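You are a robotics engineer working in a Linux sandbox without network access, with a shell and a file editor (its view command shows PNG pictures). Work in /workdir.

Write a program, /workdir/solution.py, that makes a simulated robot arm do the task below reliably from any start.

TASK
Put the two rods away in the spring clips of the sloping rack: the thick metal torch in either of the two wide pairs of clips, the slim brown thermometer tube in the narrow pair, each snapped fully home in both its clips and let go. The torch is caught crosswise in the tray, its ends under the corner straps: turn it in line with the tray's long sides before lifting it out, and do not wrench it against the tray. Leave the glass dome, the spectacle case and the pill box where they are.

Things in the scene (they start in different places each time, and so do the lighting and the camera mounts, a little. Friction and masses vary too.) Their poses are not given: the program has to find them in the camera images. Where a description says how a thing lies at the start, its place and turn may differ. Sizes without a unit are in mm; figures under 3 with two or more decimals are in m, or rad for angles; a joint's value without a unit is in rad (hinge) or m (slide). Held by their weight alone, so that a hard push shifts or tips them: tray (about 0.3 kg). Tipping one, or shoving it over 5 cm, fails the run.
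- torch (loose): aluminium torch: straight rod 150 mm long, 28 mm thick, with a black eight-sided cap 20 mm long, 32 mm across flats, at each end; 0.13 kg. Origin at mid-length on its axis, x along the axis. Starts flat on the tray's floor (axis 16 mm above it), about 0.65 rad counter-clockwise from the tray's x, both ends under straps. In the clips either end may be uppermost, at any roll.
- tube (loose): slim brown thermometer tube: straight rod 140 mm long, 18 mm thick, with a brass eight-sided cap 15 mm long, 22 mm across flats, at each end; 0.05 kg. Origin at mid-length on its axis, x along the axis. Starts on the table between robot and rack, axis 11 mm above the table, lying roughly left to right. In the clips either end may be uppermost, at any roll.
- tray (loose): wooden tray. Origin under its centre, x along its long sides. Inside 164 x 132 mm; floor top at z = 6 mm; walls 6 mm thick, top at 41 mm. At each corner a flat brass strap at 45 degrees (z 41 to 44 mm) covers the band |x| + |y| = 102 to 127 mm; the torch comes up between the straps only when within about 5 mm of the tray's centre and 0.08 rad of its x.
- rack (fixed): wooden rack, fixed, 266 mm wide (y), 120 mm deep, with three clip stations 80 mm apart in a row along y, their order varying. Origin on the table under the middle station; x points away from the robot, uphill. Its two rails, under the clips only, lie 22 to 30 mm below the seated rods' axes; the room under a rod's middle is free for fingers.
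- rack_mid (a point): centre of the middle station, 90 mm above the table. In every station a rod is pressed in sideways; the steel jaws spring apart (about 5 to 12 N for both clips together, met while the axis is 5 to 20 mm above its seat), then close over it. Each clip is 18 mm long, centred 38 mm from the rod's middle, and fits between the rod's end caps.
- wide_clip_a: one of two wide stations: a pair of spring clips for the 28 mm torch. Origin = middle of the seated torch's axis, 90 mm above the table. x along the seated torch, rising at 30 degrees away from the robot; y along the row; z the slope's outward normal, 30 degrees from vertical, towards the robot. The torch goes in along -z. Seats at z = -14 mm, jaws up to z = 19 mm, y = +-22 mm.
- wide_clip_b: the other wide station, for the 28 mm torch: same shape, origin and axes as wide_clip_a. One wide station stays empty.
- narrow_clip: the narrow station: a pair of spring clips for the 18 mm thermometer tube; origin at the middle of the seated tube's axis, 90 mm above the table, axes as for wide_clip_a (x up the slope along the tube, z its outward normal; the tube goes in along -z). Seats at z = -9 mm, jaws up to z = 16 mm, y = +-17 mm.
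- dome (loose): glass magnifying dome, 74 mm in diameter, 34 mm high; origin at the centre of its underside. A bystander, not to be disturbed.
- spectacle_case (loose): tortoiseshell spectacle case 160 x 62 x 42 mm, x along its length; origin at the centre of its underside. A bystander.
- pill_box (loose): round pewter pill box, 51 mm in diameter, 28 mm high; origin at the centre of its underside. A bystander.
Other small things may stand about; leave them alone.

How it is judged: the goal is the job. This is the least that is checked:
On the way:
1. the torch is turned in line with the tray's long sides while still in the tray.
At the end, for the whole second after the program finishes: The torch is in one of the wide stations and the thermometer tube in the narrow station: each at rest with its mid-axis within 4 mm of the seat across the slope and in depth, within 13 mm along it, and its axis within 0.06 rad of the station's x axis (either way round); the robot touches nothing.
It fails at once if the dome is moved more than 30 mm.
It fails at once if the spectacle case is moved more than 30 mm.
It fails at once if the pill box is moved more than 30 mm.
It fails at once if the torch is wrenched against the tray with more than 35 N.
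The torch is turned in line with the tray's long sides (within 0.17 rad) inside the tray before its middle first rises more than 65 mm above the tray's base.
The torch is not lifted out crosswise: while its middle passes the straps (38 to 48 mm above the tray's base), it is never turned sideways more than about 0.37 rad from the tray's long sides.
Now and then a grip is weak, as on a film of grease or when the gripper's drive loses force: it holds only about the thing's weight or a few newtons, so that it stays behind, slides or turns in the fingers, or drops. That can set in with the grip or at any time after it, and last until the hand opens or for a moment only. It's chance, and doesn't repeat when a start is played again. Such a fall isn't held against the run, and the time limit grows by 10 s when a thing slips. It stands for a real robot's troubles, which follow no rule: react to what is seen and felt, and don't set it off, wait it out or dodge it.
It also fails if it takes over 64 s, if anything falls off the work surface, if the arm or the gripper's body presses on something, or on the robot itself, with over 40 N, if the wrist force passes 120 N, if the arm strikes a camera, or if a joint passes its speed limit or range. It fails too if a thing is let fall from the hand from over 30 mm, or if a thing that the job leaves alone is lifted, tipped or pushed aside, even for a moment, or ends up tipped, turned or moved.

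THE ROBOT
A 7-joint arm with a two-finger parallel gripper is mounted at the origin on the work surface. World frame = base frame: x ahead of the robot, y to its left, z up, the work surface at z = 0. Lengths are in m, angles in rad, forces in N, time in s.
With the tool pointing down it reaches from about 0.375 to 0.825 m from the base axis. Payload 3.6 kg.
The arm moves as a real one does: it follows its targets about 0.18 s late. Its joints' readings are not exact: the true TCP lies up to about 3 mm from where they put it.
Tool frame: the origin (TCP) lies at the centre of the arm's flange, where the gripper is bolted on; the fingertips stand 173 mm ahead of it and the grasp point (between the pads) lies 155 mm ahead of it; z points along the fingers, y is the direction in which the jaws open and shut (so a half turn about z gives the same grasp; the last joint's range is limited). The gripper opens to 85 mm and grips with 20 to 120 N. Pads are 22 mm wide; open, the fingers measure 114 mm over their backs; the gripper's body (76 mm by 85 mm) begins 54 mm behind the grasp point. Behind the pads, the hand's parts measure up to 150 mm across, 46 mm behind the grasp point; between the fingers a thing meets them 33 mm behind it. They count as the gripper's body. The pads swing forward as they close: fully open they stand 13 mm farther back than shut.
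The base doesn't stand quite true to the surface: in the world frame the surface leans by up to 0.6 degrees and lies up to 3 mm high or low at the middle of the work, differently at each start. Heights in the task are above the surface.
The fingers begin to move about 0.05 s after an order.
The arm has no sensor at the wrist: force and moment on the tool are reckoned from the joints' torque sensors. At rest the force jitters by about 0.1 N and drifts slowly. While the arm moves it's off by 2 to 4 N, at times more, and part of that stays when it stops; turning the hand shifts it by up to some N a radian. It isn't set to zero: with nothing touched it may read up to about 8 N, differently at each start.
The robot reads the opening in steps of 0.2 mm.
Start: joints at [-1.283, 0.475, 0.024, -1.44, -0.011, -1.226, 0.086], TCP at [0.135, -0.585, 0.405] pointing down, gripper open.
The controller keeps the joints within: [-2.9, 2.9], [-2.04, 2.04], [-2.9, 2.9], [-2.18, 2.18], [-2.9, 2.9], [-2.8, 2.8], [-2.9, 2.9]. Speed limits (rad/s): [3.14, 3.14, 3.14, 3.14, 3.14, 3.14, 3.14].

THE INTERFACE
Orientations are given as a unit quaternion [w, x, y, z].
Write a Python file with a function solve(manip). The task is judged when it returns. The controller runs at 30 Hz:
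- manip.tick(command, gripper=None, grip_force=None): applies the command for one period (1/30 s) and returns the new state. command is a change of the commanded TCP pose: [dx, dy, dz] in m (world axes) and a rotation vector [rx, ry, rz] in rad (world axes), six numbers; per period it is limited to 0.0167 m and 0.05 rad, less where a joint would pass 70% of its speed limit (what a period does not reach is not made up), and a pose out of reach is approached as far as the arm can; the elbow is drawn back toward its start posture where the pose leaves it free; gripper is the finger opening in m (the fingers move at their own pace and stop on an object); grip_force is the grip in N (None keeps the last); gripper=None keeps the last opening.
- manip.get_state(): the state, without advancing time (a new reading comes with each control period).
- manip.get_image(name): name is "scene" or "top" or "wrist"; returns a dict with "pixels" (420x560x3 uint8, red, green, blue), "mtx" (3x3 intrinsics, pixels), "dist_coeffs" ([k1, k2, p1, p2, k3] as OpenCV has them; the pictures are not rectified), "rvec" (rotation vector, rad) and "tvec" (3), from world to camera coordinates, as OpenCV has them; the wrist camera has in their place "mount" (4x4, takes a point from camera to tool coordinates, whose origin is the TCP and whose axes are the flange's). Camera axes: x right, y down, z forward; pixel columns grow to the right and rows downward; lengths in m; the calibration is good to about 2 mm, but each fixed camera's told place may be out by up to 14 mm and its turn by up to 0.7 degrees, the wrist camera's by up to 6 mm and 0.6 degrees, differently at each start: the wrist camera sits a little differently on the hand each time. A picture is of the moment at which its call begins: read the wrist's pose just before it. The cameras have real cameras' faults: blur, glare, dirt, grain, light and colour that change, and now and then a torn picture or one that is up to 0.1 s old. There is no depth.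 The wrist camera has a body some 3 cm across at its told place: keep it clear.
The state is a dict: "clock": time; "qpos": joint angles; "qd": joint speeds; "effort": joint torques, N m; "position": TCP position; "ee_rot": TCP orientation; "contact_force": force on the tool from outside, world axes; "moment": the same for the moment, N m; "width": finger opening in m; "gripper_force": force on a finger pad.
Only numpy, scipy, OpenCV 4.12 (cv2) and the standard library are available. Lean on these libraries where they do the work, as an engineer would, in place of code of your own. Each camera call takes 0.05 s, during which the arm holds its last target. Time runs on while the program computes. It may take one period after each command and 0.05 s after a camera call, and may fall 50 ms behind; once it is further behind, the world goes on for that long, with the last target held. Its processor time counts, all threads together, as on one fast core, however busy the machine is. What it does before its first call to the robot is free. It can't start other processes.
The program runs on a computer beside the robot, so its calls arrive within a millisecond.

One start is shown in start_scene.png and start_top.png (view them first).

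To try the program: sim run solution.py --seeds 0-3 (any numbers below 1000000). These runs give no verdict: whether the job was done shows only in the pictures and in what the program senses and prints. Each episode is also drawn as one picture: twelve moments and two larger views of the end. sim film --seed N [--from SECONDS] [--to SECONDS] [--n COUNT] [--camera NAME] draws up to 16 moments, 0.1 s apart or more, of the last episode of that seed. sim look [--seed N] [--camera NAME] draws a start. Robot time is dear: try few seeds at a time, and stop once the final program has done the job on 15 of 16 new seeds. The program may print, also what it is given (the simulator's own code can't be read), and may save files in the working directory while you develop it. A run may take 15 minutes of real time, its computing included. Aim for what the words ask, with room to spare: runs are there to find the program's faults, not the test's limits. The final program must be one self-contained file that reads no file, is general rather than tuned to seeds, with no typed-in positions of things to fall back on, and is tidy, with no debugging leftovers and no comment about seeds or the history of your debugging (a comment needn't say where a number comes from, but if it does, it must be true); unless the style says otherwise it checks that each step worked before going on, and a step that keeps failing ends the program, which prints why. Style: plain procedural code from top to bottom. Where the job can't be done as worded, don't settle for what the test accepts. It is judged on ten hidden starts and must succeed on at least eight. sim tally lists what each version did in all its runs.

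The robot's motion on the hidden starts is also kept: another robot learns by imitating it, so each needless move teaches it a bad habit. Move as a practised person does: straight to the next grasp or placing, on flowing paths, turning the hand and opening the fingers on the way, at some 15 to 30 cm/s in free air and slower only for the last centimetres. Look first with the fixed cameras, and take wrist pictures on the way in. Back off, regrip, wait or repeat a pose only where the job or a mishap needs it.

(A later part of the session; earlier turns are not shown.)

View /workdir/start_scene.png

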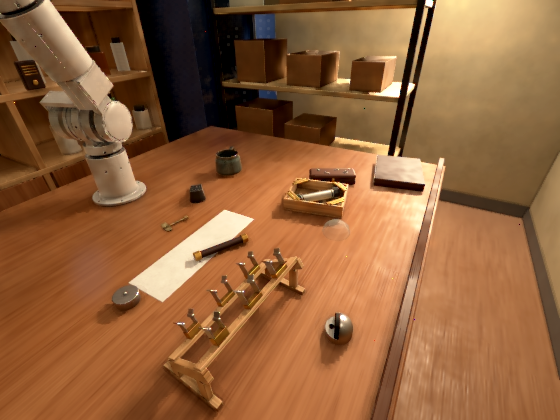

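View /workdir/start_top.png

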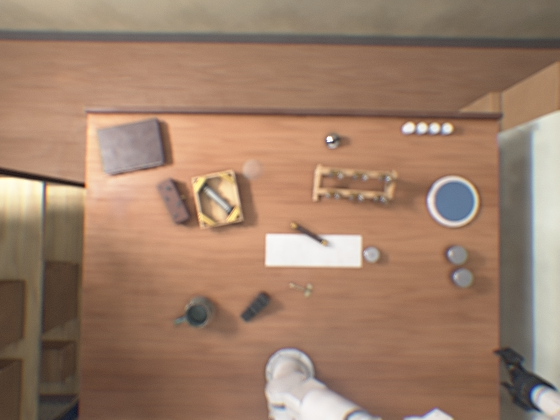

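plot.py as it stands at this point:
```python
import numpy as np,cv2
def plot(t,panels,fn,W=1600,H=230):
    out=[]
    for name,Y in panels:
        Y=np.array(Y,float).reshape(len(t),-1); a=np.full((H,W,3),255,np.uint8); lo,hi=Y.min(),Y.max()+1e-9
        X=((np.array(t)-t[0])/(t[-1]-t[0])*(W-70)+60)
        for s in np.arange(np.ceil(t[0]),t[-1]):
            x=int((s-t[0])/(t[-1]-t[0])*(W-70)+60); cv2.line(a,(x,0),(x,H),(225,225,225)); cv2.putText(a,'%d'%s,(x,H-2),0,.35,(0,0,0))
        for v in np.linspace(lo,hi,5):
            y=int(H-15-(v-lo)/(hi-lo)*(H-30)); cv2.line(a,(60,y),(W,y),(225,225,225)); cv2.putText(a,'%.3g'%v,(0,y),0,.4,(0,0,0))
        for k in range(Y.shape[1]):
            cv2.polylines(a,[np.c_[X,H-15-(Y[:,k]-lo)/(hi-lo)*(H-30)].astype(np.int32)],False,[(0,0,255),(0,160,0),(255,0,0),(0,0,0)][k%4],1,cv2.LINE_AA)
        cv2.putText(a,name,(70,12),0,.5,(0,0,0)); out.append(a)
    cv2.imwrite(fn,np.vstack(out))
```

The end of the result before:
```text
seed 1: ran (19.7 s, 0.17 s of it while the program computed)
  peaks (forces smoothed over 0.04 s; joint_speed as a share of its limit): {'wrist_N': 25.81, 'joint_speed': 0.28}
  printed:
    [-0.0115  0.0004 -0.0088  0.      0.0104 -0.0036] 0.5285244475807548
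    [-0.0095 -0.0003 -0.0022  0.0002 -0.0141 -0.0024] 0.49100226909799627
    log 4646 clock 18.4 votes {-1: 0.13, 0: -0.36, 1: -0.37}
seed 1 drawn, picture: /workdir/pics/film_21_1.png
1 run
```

```bash
cd /workdir; python3 show.py 4646
```

View /workdir/a.png

View /workdir/b.png

View /workdir/pics/film_21_1.png

```text
0.00    EV put_away tube
0.00    EV pick_up tube
0.52 calibrate_wrist:       im1 sc 0.88  delta [-2.   4.9  1.3] [ 0.1 -0.2  2.9]  at [ 149.7 -571.   252.7]
2.17 fit_rod:tube           im2 sc 0.41  delta [10.6 17.6 -0.1] [  0.    0.3 -37.8]  at [ 516.8 -226.1   10.9]
2.72 fit_rod:tube           im3 sc 0.50  delta [ 1.8 -0.9  1.2] [-0.   1.1 -0.5]  at [ 515.3 -227.4   12.1]
3.93    EV pick_up -> True
3.93    EV press_home tube
5.60 look_in_hand:tube      im4 sc 0.60  delta [ 0.8  0.1 -2.5] [ 0.  -3.4  1.7]  at [ 592.  -101.2  141.6]
5.72 update:rack            im4 sc 0.52  delta [-11.7  -1.6  -0.9] [  1.1  -1.  -15.8]  at [669.1 -35.8  89.1]
6.28 look_in_hand:tube      im5 sc 0.60  delta [ 0.6 -0.   0.3] [ -0.  -19.4   1.6]  at [632.6 -98.7 146.9]
6.40 update:rack            im5 sc 0.58  delta [-0.  -0.9  0.8] [0.2 1.  0.9]  at [669.  -36.6  89.9]
7.77    EV press_home -> True
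7.77    EV let_go tube
8.00    EV let_go -> None
8.40 fit_rod:tube           im6 sc 0.53  delta [-11.1   0.4  -7.6] [-0.   9.8 -3.5]  at [ 662.2 -116.1   76.4]
8.52    EV put_away -> None
8.52    EV put_away torch
8.52    EV pick_up torch
9.58 update:tray            im7 sc 0.41  delta [-7.8 -0.7  1.8] [ 1.1 -0.2 42. ]  at [549.3 183.4   1.8]
9.70 fit_rod:torch          im7 sc 0.41  delta [-0.7  1.1 -0.3] [  0.    0.  -28.1]  at [548.  183.6  23.4]
10.20 update:tray            im8 sc 0.51  delta [-0.2  0.5 -0.4] [2.1 5.5 3.7]  at [549.  183.8   1.3]
10.32 fit_rod:torch          im8 sc 0.68  delta [-0.1 -1.   0.1] [-0.  1. 20.]  at [548.5 183.2  23.1]
11.75    EV pick_up -> True
11.75    EV free_from_tray torch
12.78 look_in_hand:torch     im9 sc 0.65  delta [ 0.3  0.  -0.6] [-0.   5.1 -1. ]  at [549.2 183.7  23.9]
12.90 update:tray            im9 sc 0.51  delta [ 0.9 -0.7 -0.7] [ 3.  -0.6  2.3]  at [550.1 183.4   0.6]
12.97    EV free_from_tray -> True
12.97    EV press_home torch
13.87 look_in_hand:torch     im10 sc 0.66  delta [0.3 0.2 0.5] [ 0.  -8.3 -3.3]  at [570.4 143.6 132.3]
13.98 update:rack            im10 sc 0.33  delta [ 0.1  0.8 -0.2] [-0.8 -0.5 -3.6]  at [669.1 -35.8  89.7]
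15.02 look_in_hand:torch     im11 sc 0.70  delta [-0.1 -0.1 -0.2] [ 0.  -4.1  2.4]  at [628.9  45.6 155.9]
15.13 update:rack            im11 sc 0.71  delta [ 0.6 -0.1  0.1] [-1.4 -0.3 -1.2]  at [669.6 -36.8  90. ]
15.53 look_in_hand:torch     im12 sc 0.70  delta [ 0.1 -0.  -0.1] [ 0.  -3.5  0.3]  at [637.1  43.1 149.9]
15.65 update:rack            im12 sc 0.70  delta [0.1 0.  0.2] [-0.3  0.5 -0.8]  at [669.7 -36.7  90.2]
17.38    EV press_home -> True
17.38    EV let_go torch
17.62    EV let_go -> None
18.02 fit_rod:torch          im13 sc 0.49  delta [-9.4 -0.5 -1.3] [  0.  -14.8  -2.5]  at [663.9  43.1  83.5]
18.13    EV put_away -> None
```

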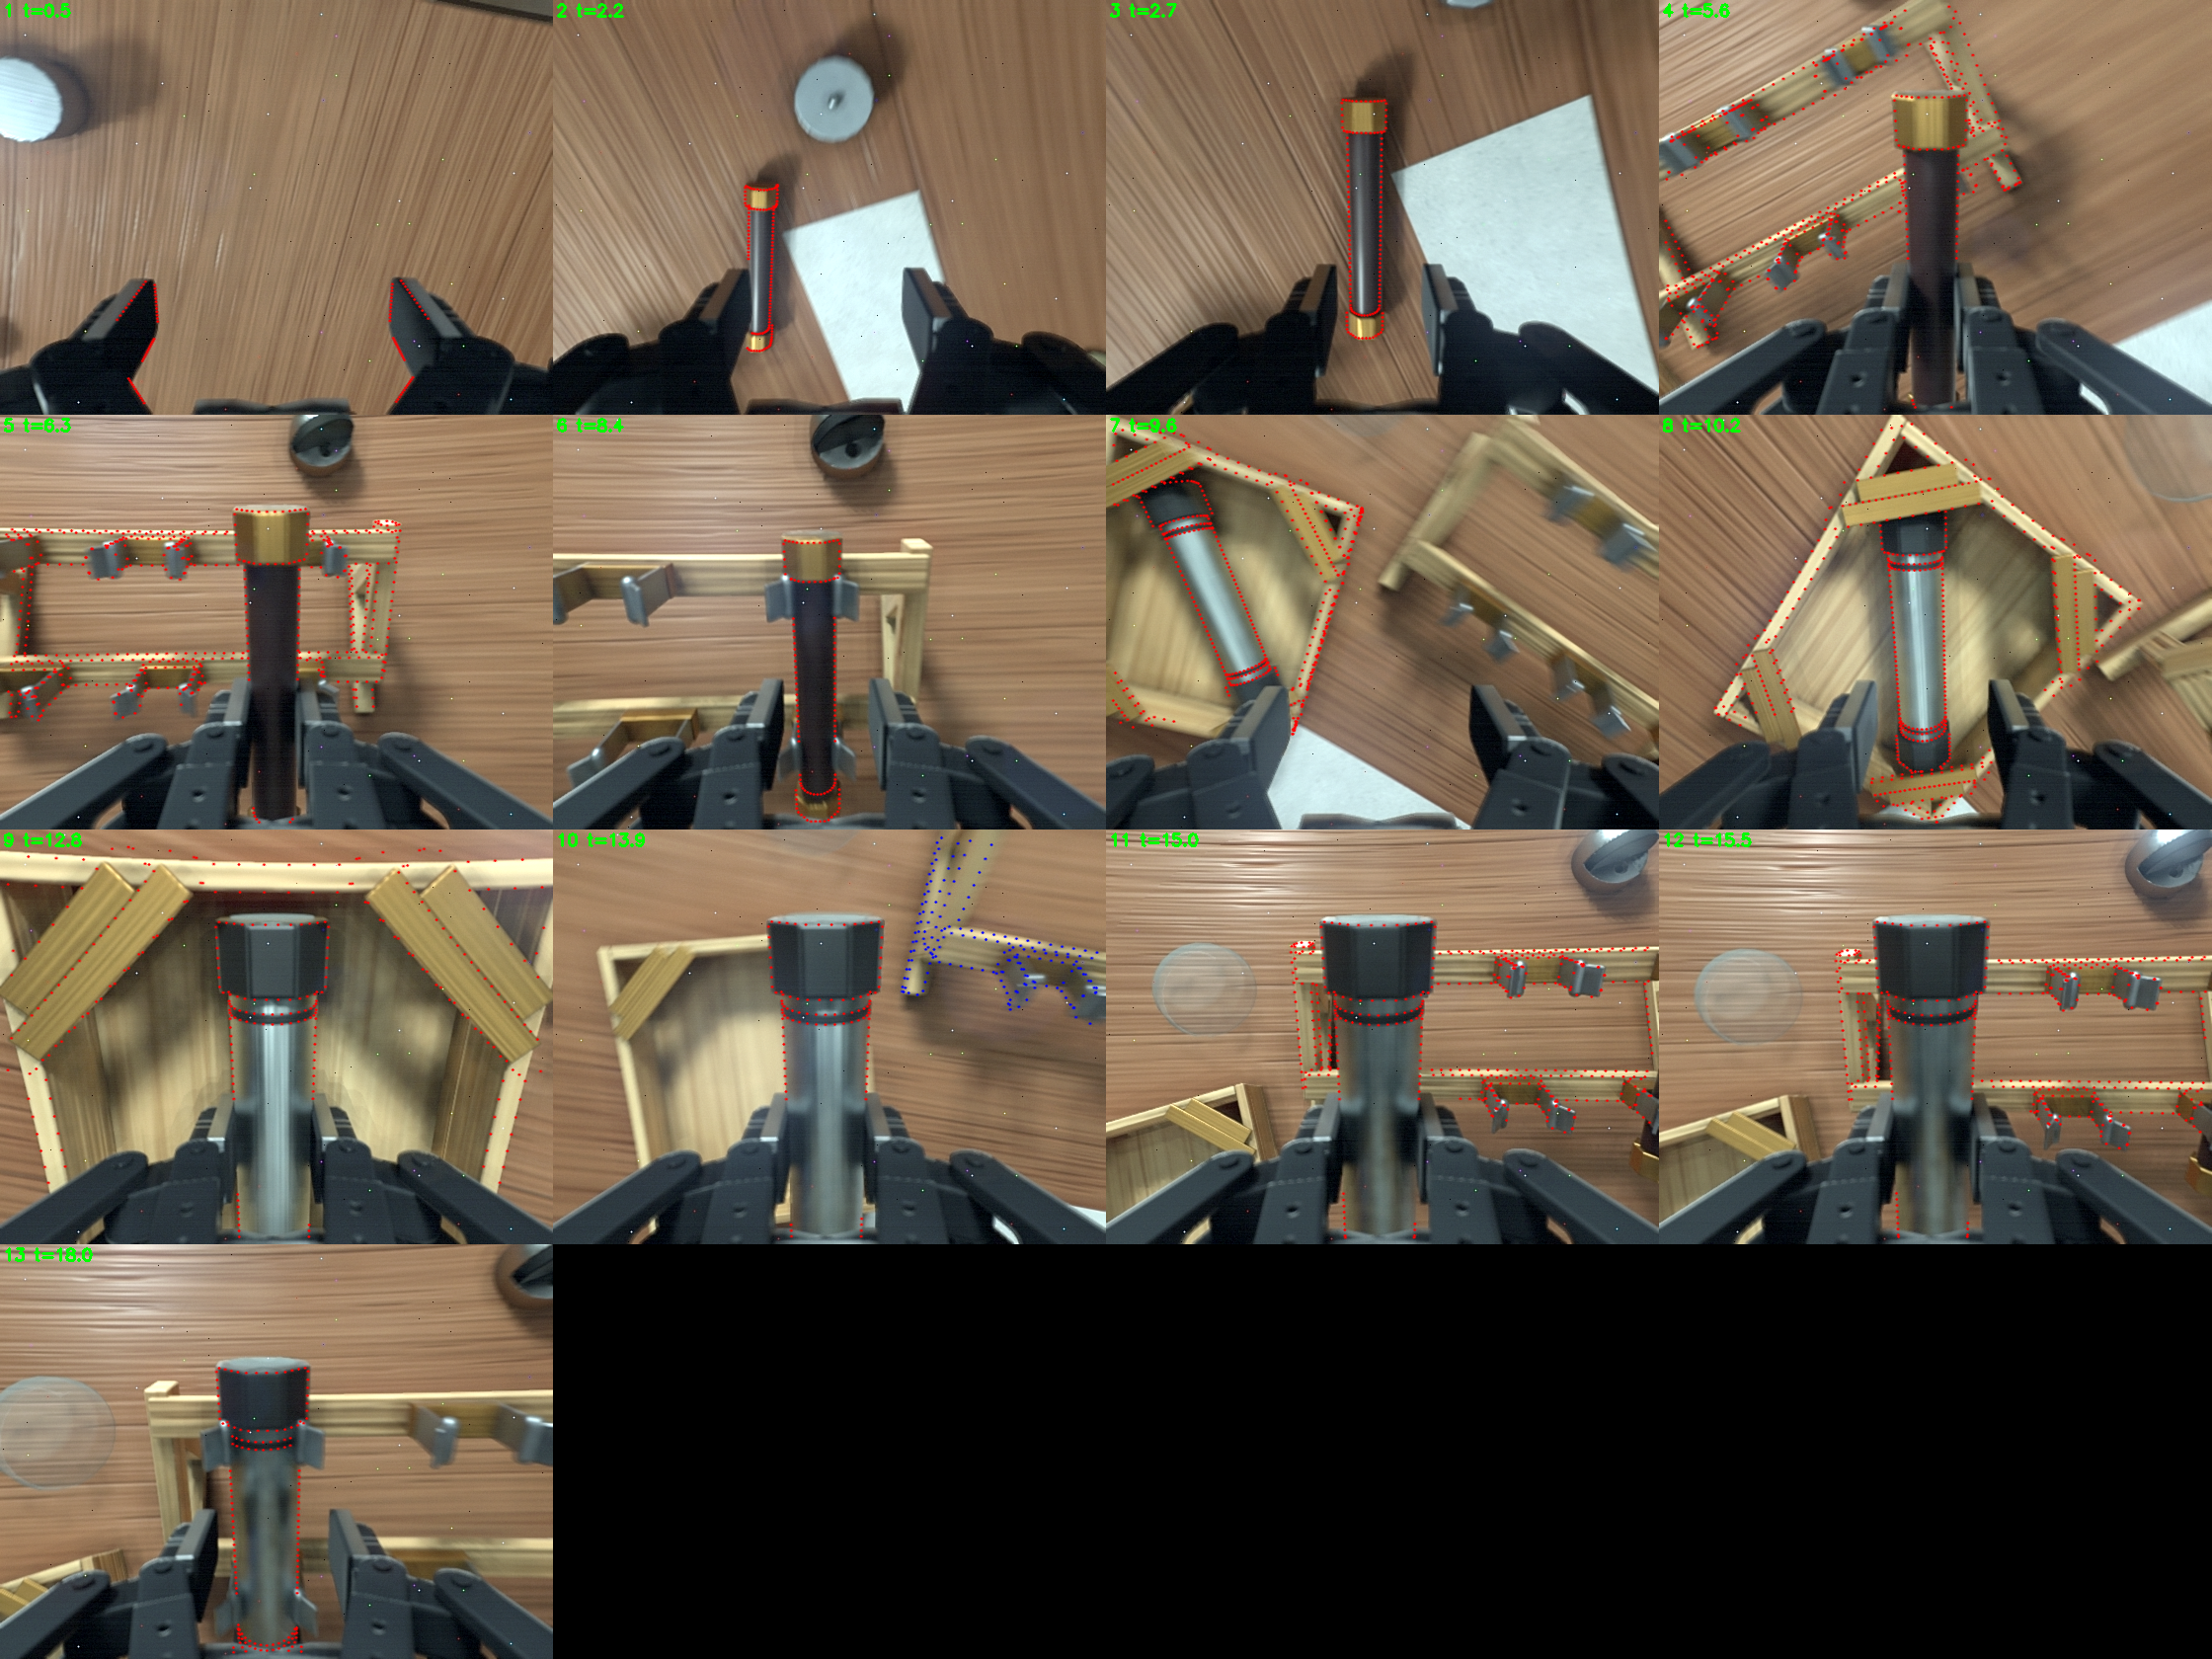

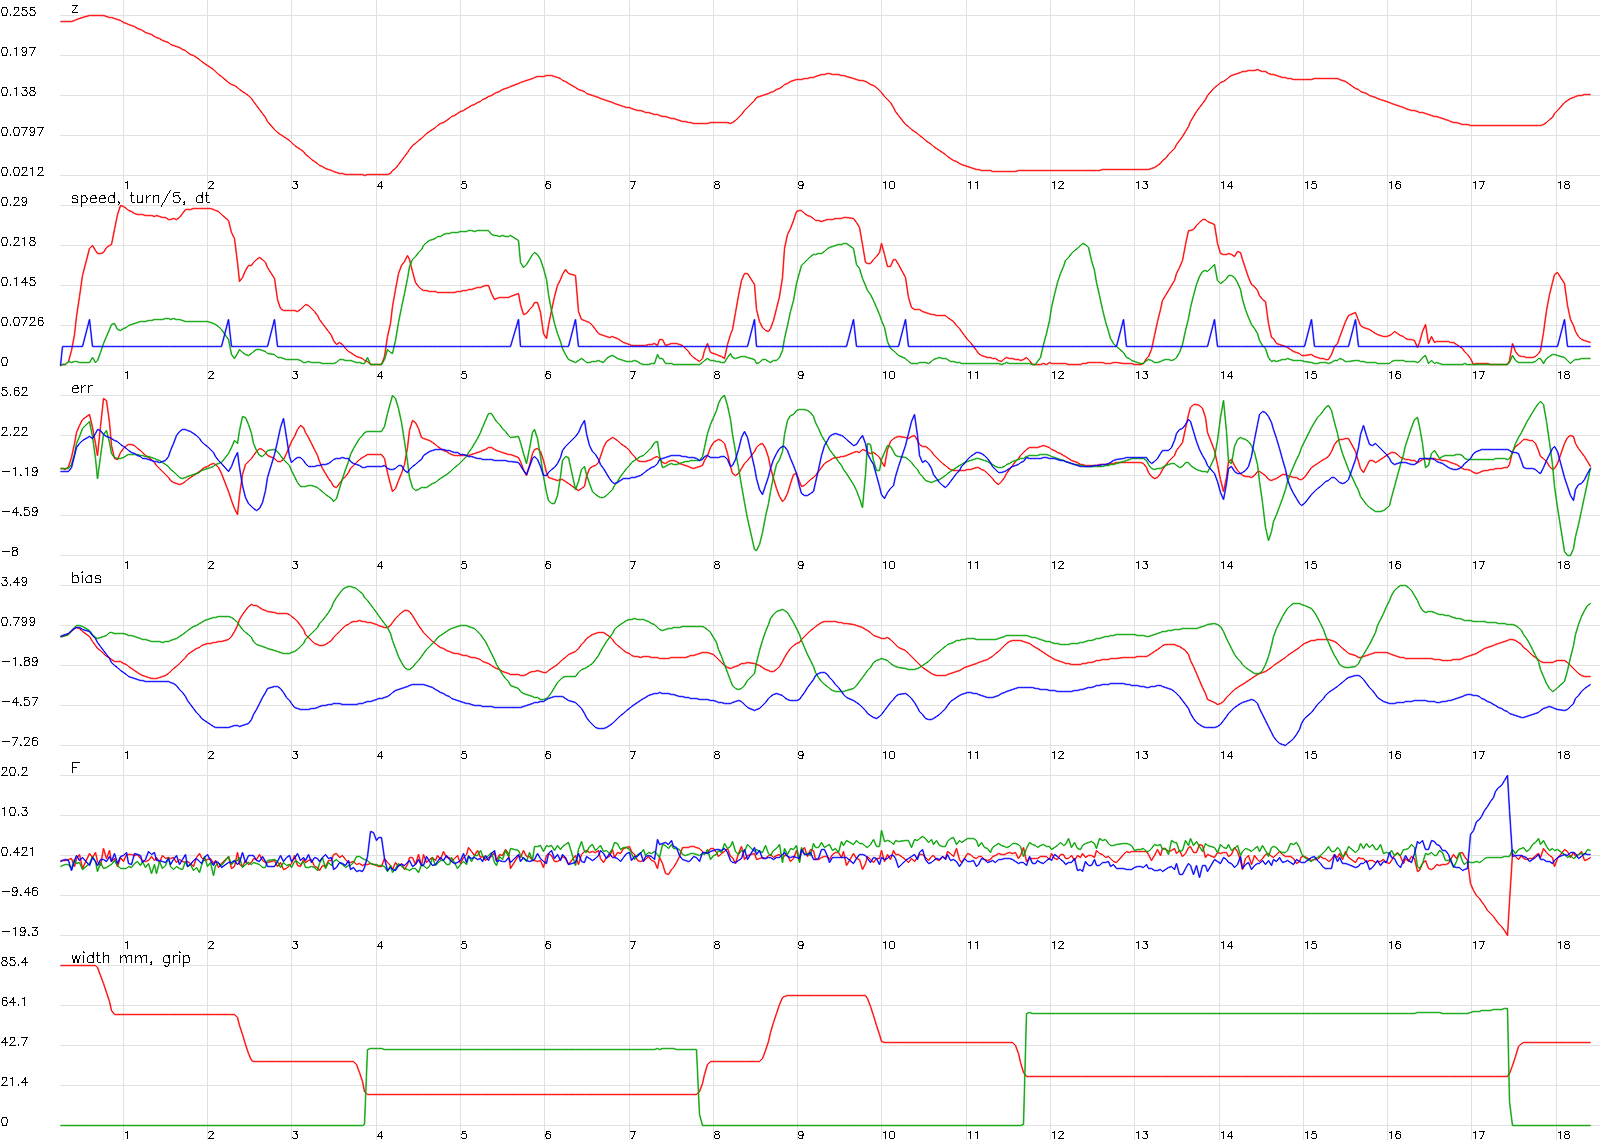

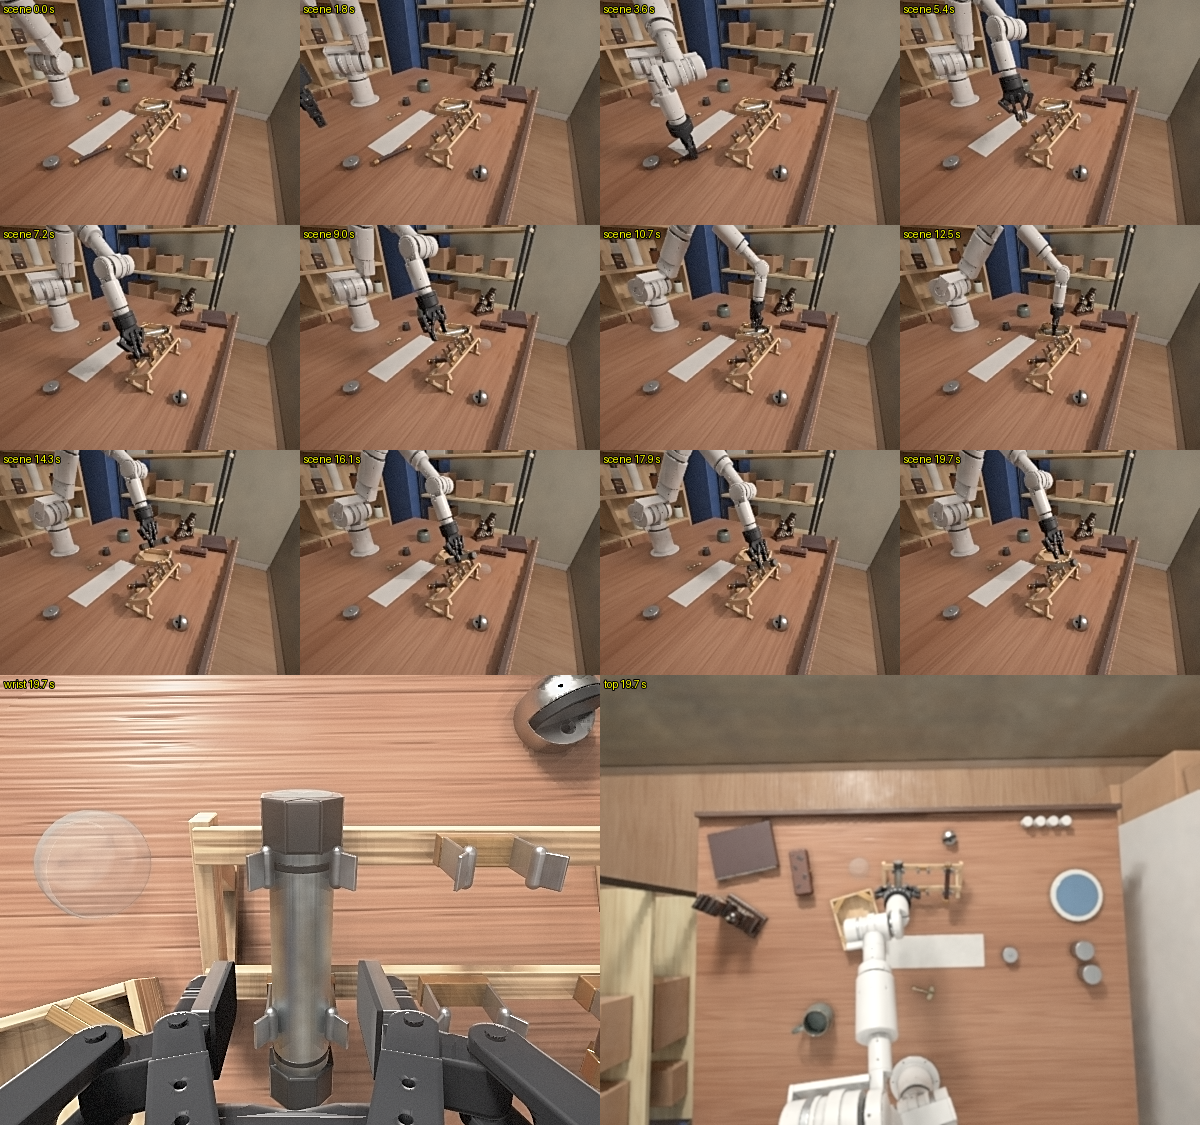

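```bash
cd /workdir; cat > k3.py <<'E'
import pickle,numpy as np,solution as S,sys
from plot import plot
from scipy.signal import lfilter
np.set_printoptions(suppress=True,linewidth=190,precision=2)
d=pickle.load(open('data/r_%s.pkl'%sys.argv[1],'rb')); st=[l[0] for l in d['log']]; T=np.array([s['clock'] for s in st]); q=np.array([s['qpos'] for s in st]); qd=np.array([s['qd'] for s in st])
x=[0.248,0.489,0.396,0.143,0,0,0,0,0.071,-0.061,-0.017,-0.039]
def jac(q,p):
    M=np.eye(4);J=[]
    for t,ax,a in zip([(0,0,x[0]),(x[6],x[8],0),(0,0,x[1]),(x[4],x[9],0),(x[5],0,x[2]),(0,x[10],0),(x[7],x[11],x[3])],[(0,0,1),(0,1,0),(0,0,1),(0,-1,0),(0,0,1),(0,-1,0),(0,0,1)],q):
        M=M@S.pose(t,np.array(ax)*a); w=M[:3,:3]@ax; J.append(np.r_[np.cross(w,p-M[:3,3]),w])
    return np.array(J).T
H=[]
for s in st: S.arm['forces']=[]; S.read(s); H.append(S.arm['hand'])
C=np.array([S.moved(l[1],l[2]) for l in d['log']]).reshape(-1,16)
tt=np.arange(T[0],T[-1],.002); cc=C[np.maximum(np.searchsorted(T-1/30,tt)-1,0)]; a=np.exp(-.002/.07); y=lfilter([1-a],[1,-a],cc-cc[0],axis=0)+cc[0]
Cd=np.stack([np.interp(T-.12,tt,y[:,k]) for k in range(16)],1).reshape(-1,4,4)
e=np.array([S.difference(h,c) for h,c in zip(H,Cd)]); J=np.array([jac(a,h[:3,3]) for a,h in zip(q,H)])
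eq=np.array([np.linalg.pinv(j)@v for j,v in zip(J,e)])*1e3
plot(T,[('e mm',e[:,:3]*1e3),('e mrad',e[:,3:]*1e3),('eq 1,3,5,7',eq[:,::2]),('eq 2,4,6',eq[:,1::2]),('qd 1,3,5,7',qd[:,::2].clip(-.15,.15)),('qd 2,4,6',qd[:,1::2].clip(-.15,.15))],'b.png',H=220)
for b in(.001,.002,.004,.008):
    z=np.zeros(7);Z=[]
    for dq in np.diff(q,axis=0,prepend=q[:1]): z=np.clip(z+dq/b,-1,1); Z.append(z)
    A=np.concatenate([J*np.array(Z)[:,None],J],2); W=np.array([1,1,1,.3,.3,.3]); c=np.linalg.lstsq((A*W[:,None]).reshape(-1,14),(e*W).ravel(),rcond=None)[0]; print(b,c*1e3,(e-A@c).std(0)*1e3,e.std(0)*1e3)
E
python3 k3.py 4646
```

View /workdir/b.png

```text
0.001 [ 0.5  -1.36 -0.46 -0.9  -1.21 -0.81 -0.86  2.14 -4.95 -1.07  1.84 -4.85 -2.84  4.14] [1.27 1.99 1.23 3.13 4.21 3.62] [1.32 2.03 1.37 3.16 5.66 3.6 ]
0.002 [ 0.53 -1.22 -0.34 -0.72 -1.31 -0.74 -0.92  2.03 -5.03 -0.92  1.77 -4.93 -2.82  4.26] [1.29 1.99 1.26 3.14 4.22 3.63] [1.32 2.03 1.37 3.16 5.66 3.6 ]
0.004 [ 0.57 -1.04 -0.17 -0.54 -1.41 -0.64 -1.    1.88 -5.13 -0.73  1.68 -5.05 -2.8   4.4 ] [1.31 1.99 1.3  3.16 4.23 3.64] [1.32 2.03 1.37 3.16 5.66 3.6 ]
0.008 [ 0.79 -0.79  0.07 -0.27 -1.46 -0.55 -0.79  1.57 -5.26 -0.42  1.59 -5.3  -2.78  4.68] [1.33 1.97 1.35 3.23 4.21 3.64] [1.32 2.03 1.37 3.16 5.66 3.6 ]
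```

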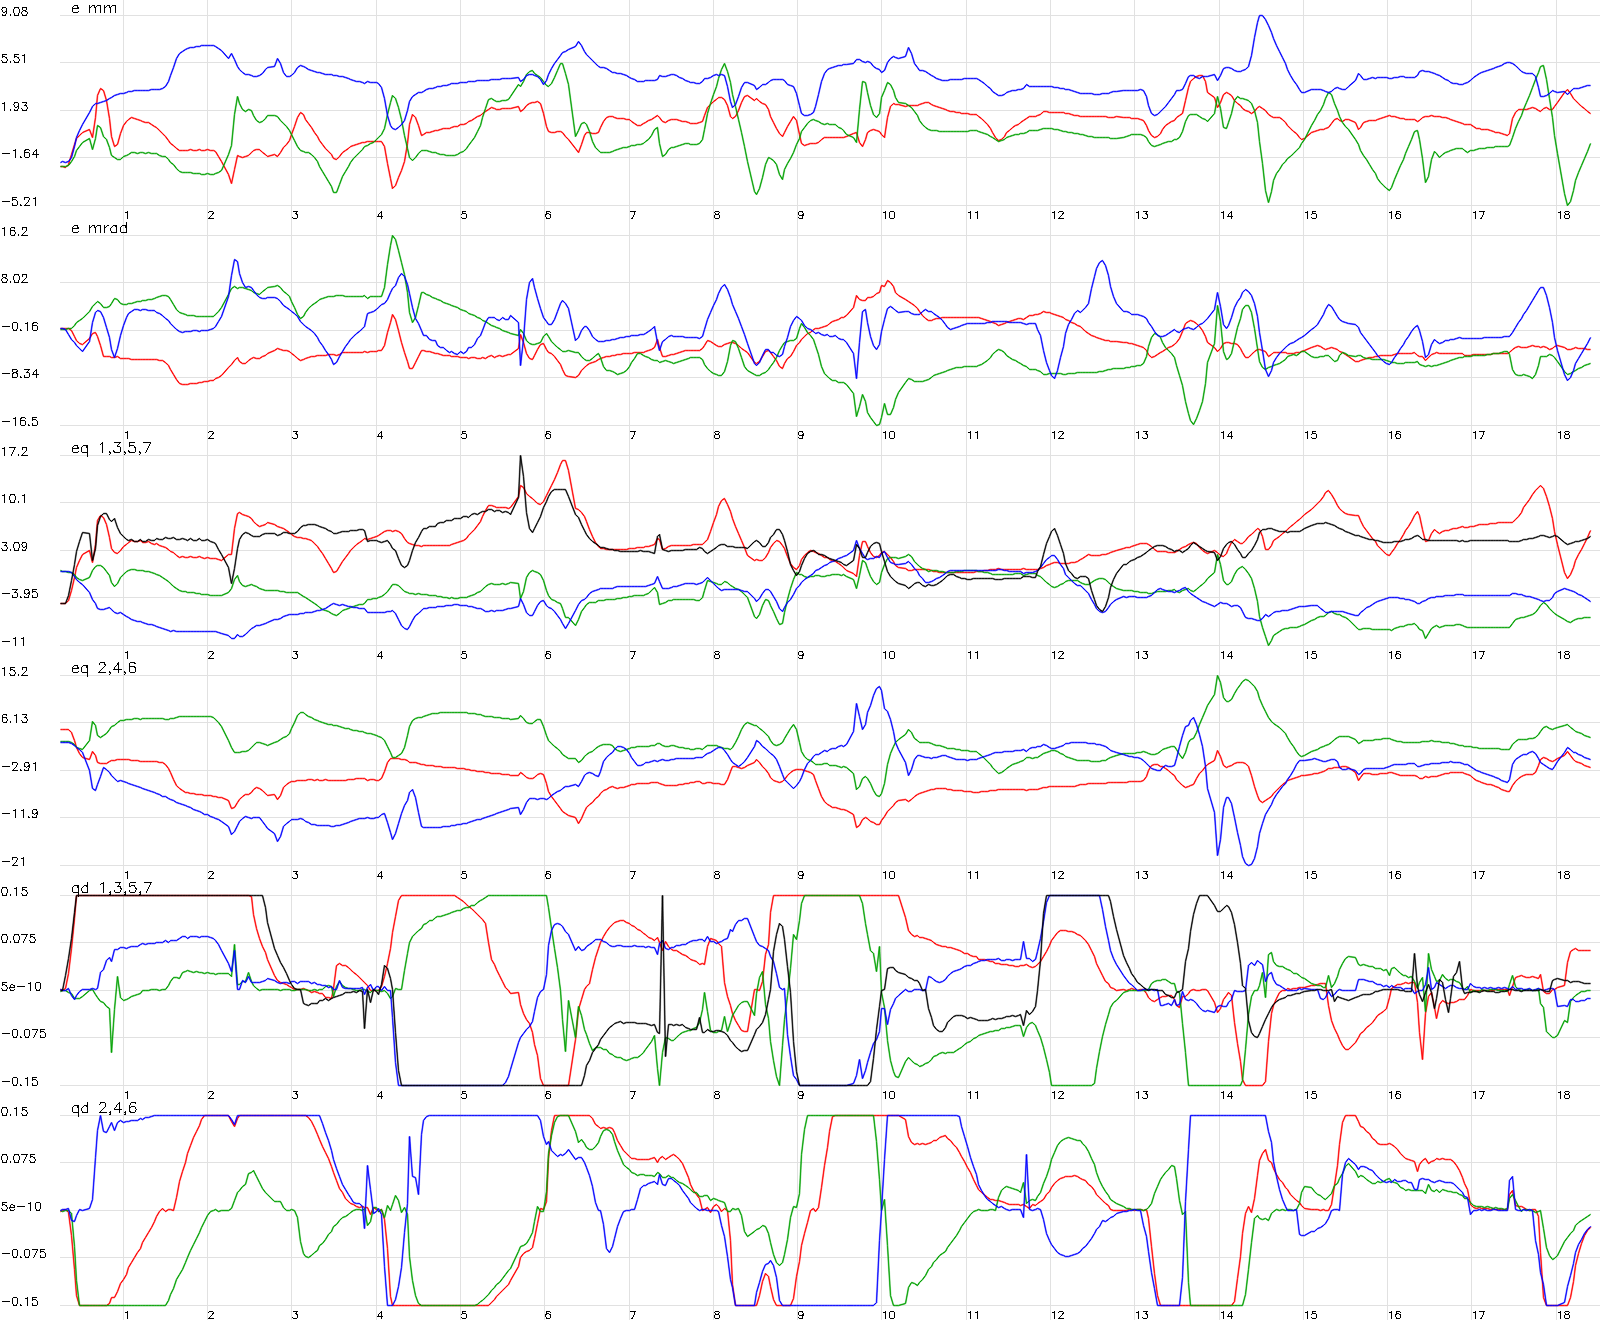

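```bash
cd /workdir; cat > zoom.py <<'E'
import pickle,sys,cv2,numpy as np, solution as S
out=[]
for spec in sys.argv[1:]:
    tag,ks=spec.split(':'); d=pickle.load(open('data/r_%s.pkl'%tag,'rb'))
    for k in map(int,ks.split(',')):
        im=d['ims'][k][2]; a=cv2.resize(np.clip(im['pixels'][:,:,::-1]*max(1,130/im['pixels'].mean()),0,255).astype(np.uint8),None,fx=3,fy=3,interpolation=2)
        for f in d['fits']:
            if f['im']==k and 'update' not in f['who']:
                sh=dict(im,view=f['view']); E=S.visible(sh,f['T'],f['E'],f['bl']); uv=S.project(sh,f['T'],E[:,:3]); c=int(np.clip(uv[:,0].mean(),70,490))
                for u in uv: cv2.circle(a,tuple(((u*3+1)*16).astype(int).tolist()),20,(0,0,255),-1,cv2.LINE_AA,4)
        out.append(a[150:,3*c-200:3*c+200])
cv2.imwrite('v.png',np.hstack(out))
E
python3 zoom.py 4646:3,5,6,12,13
```

View /workdir/v.png

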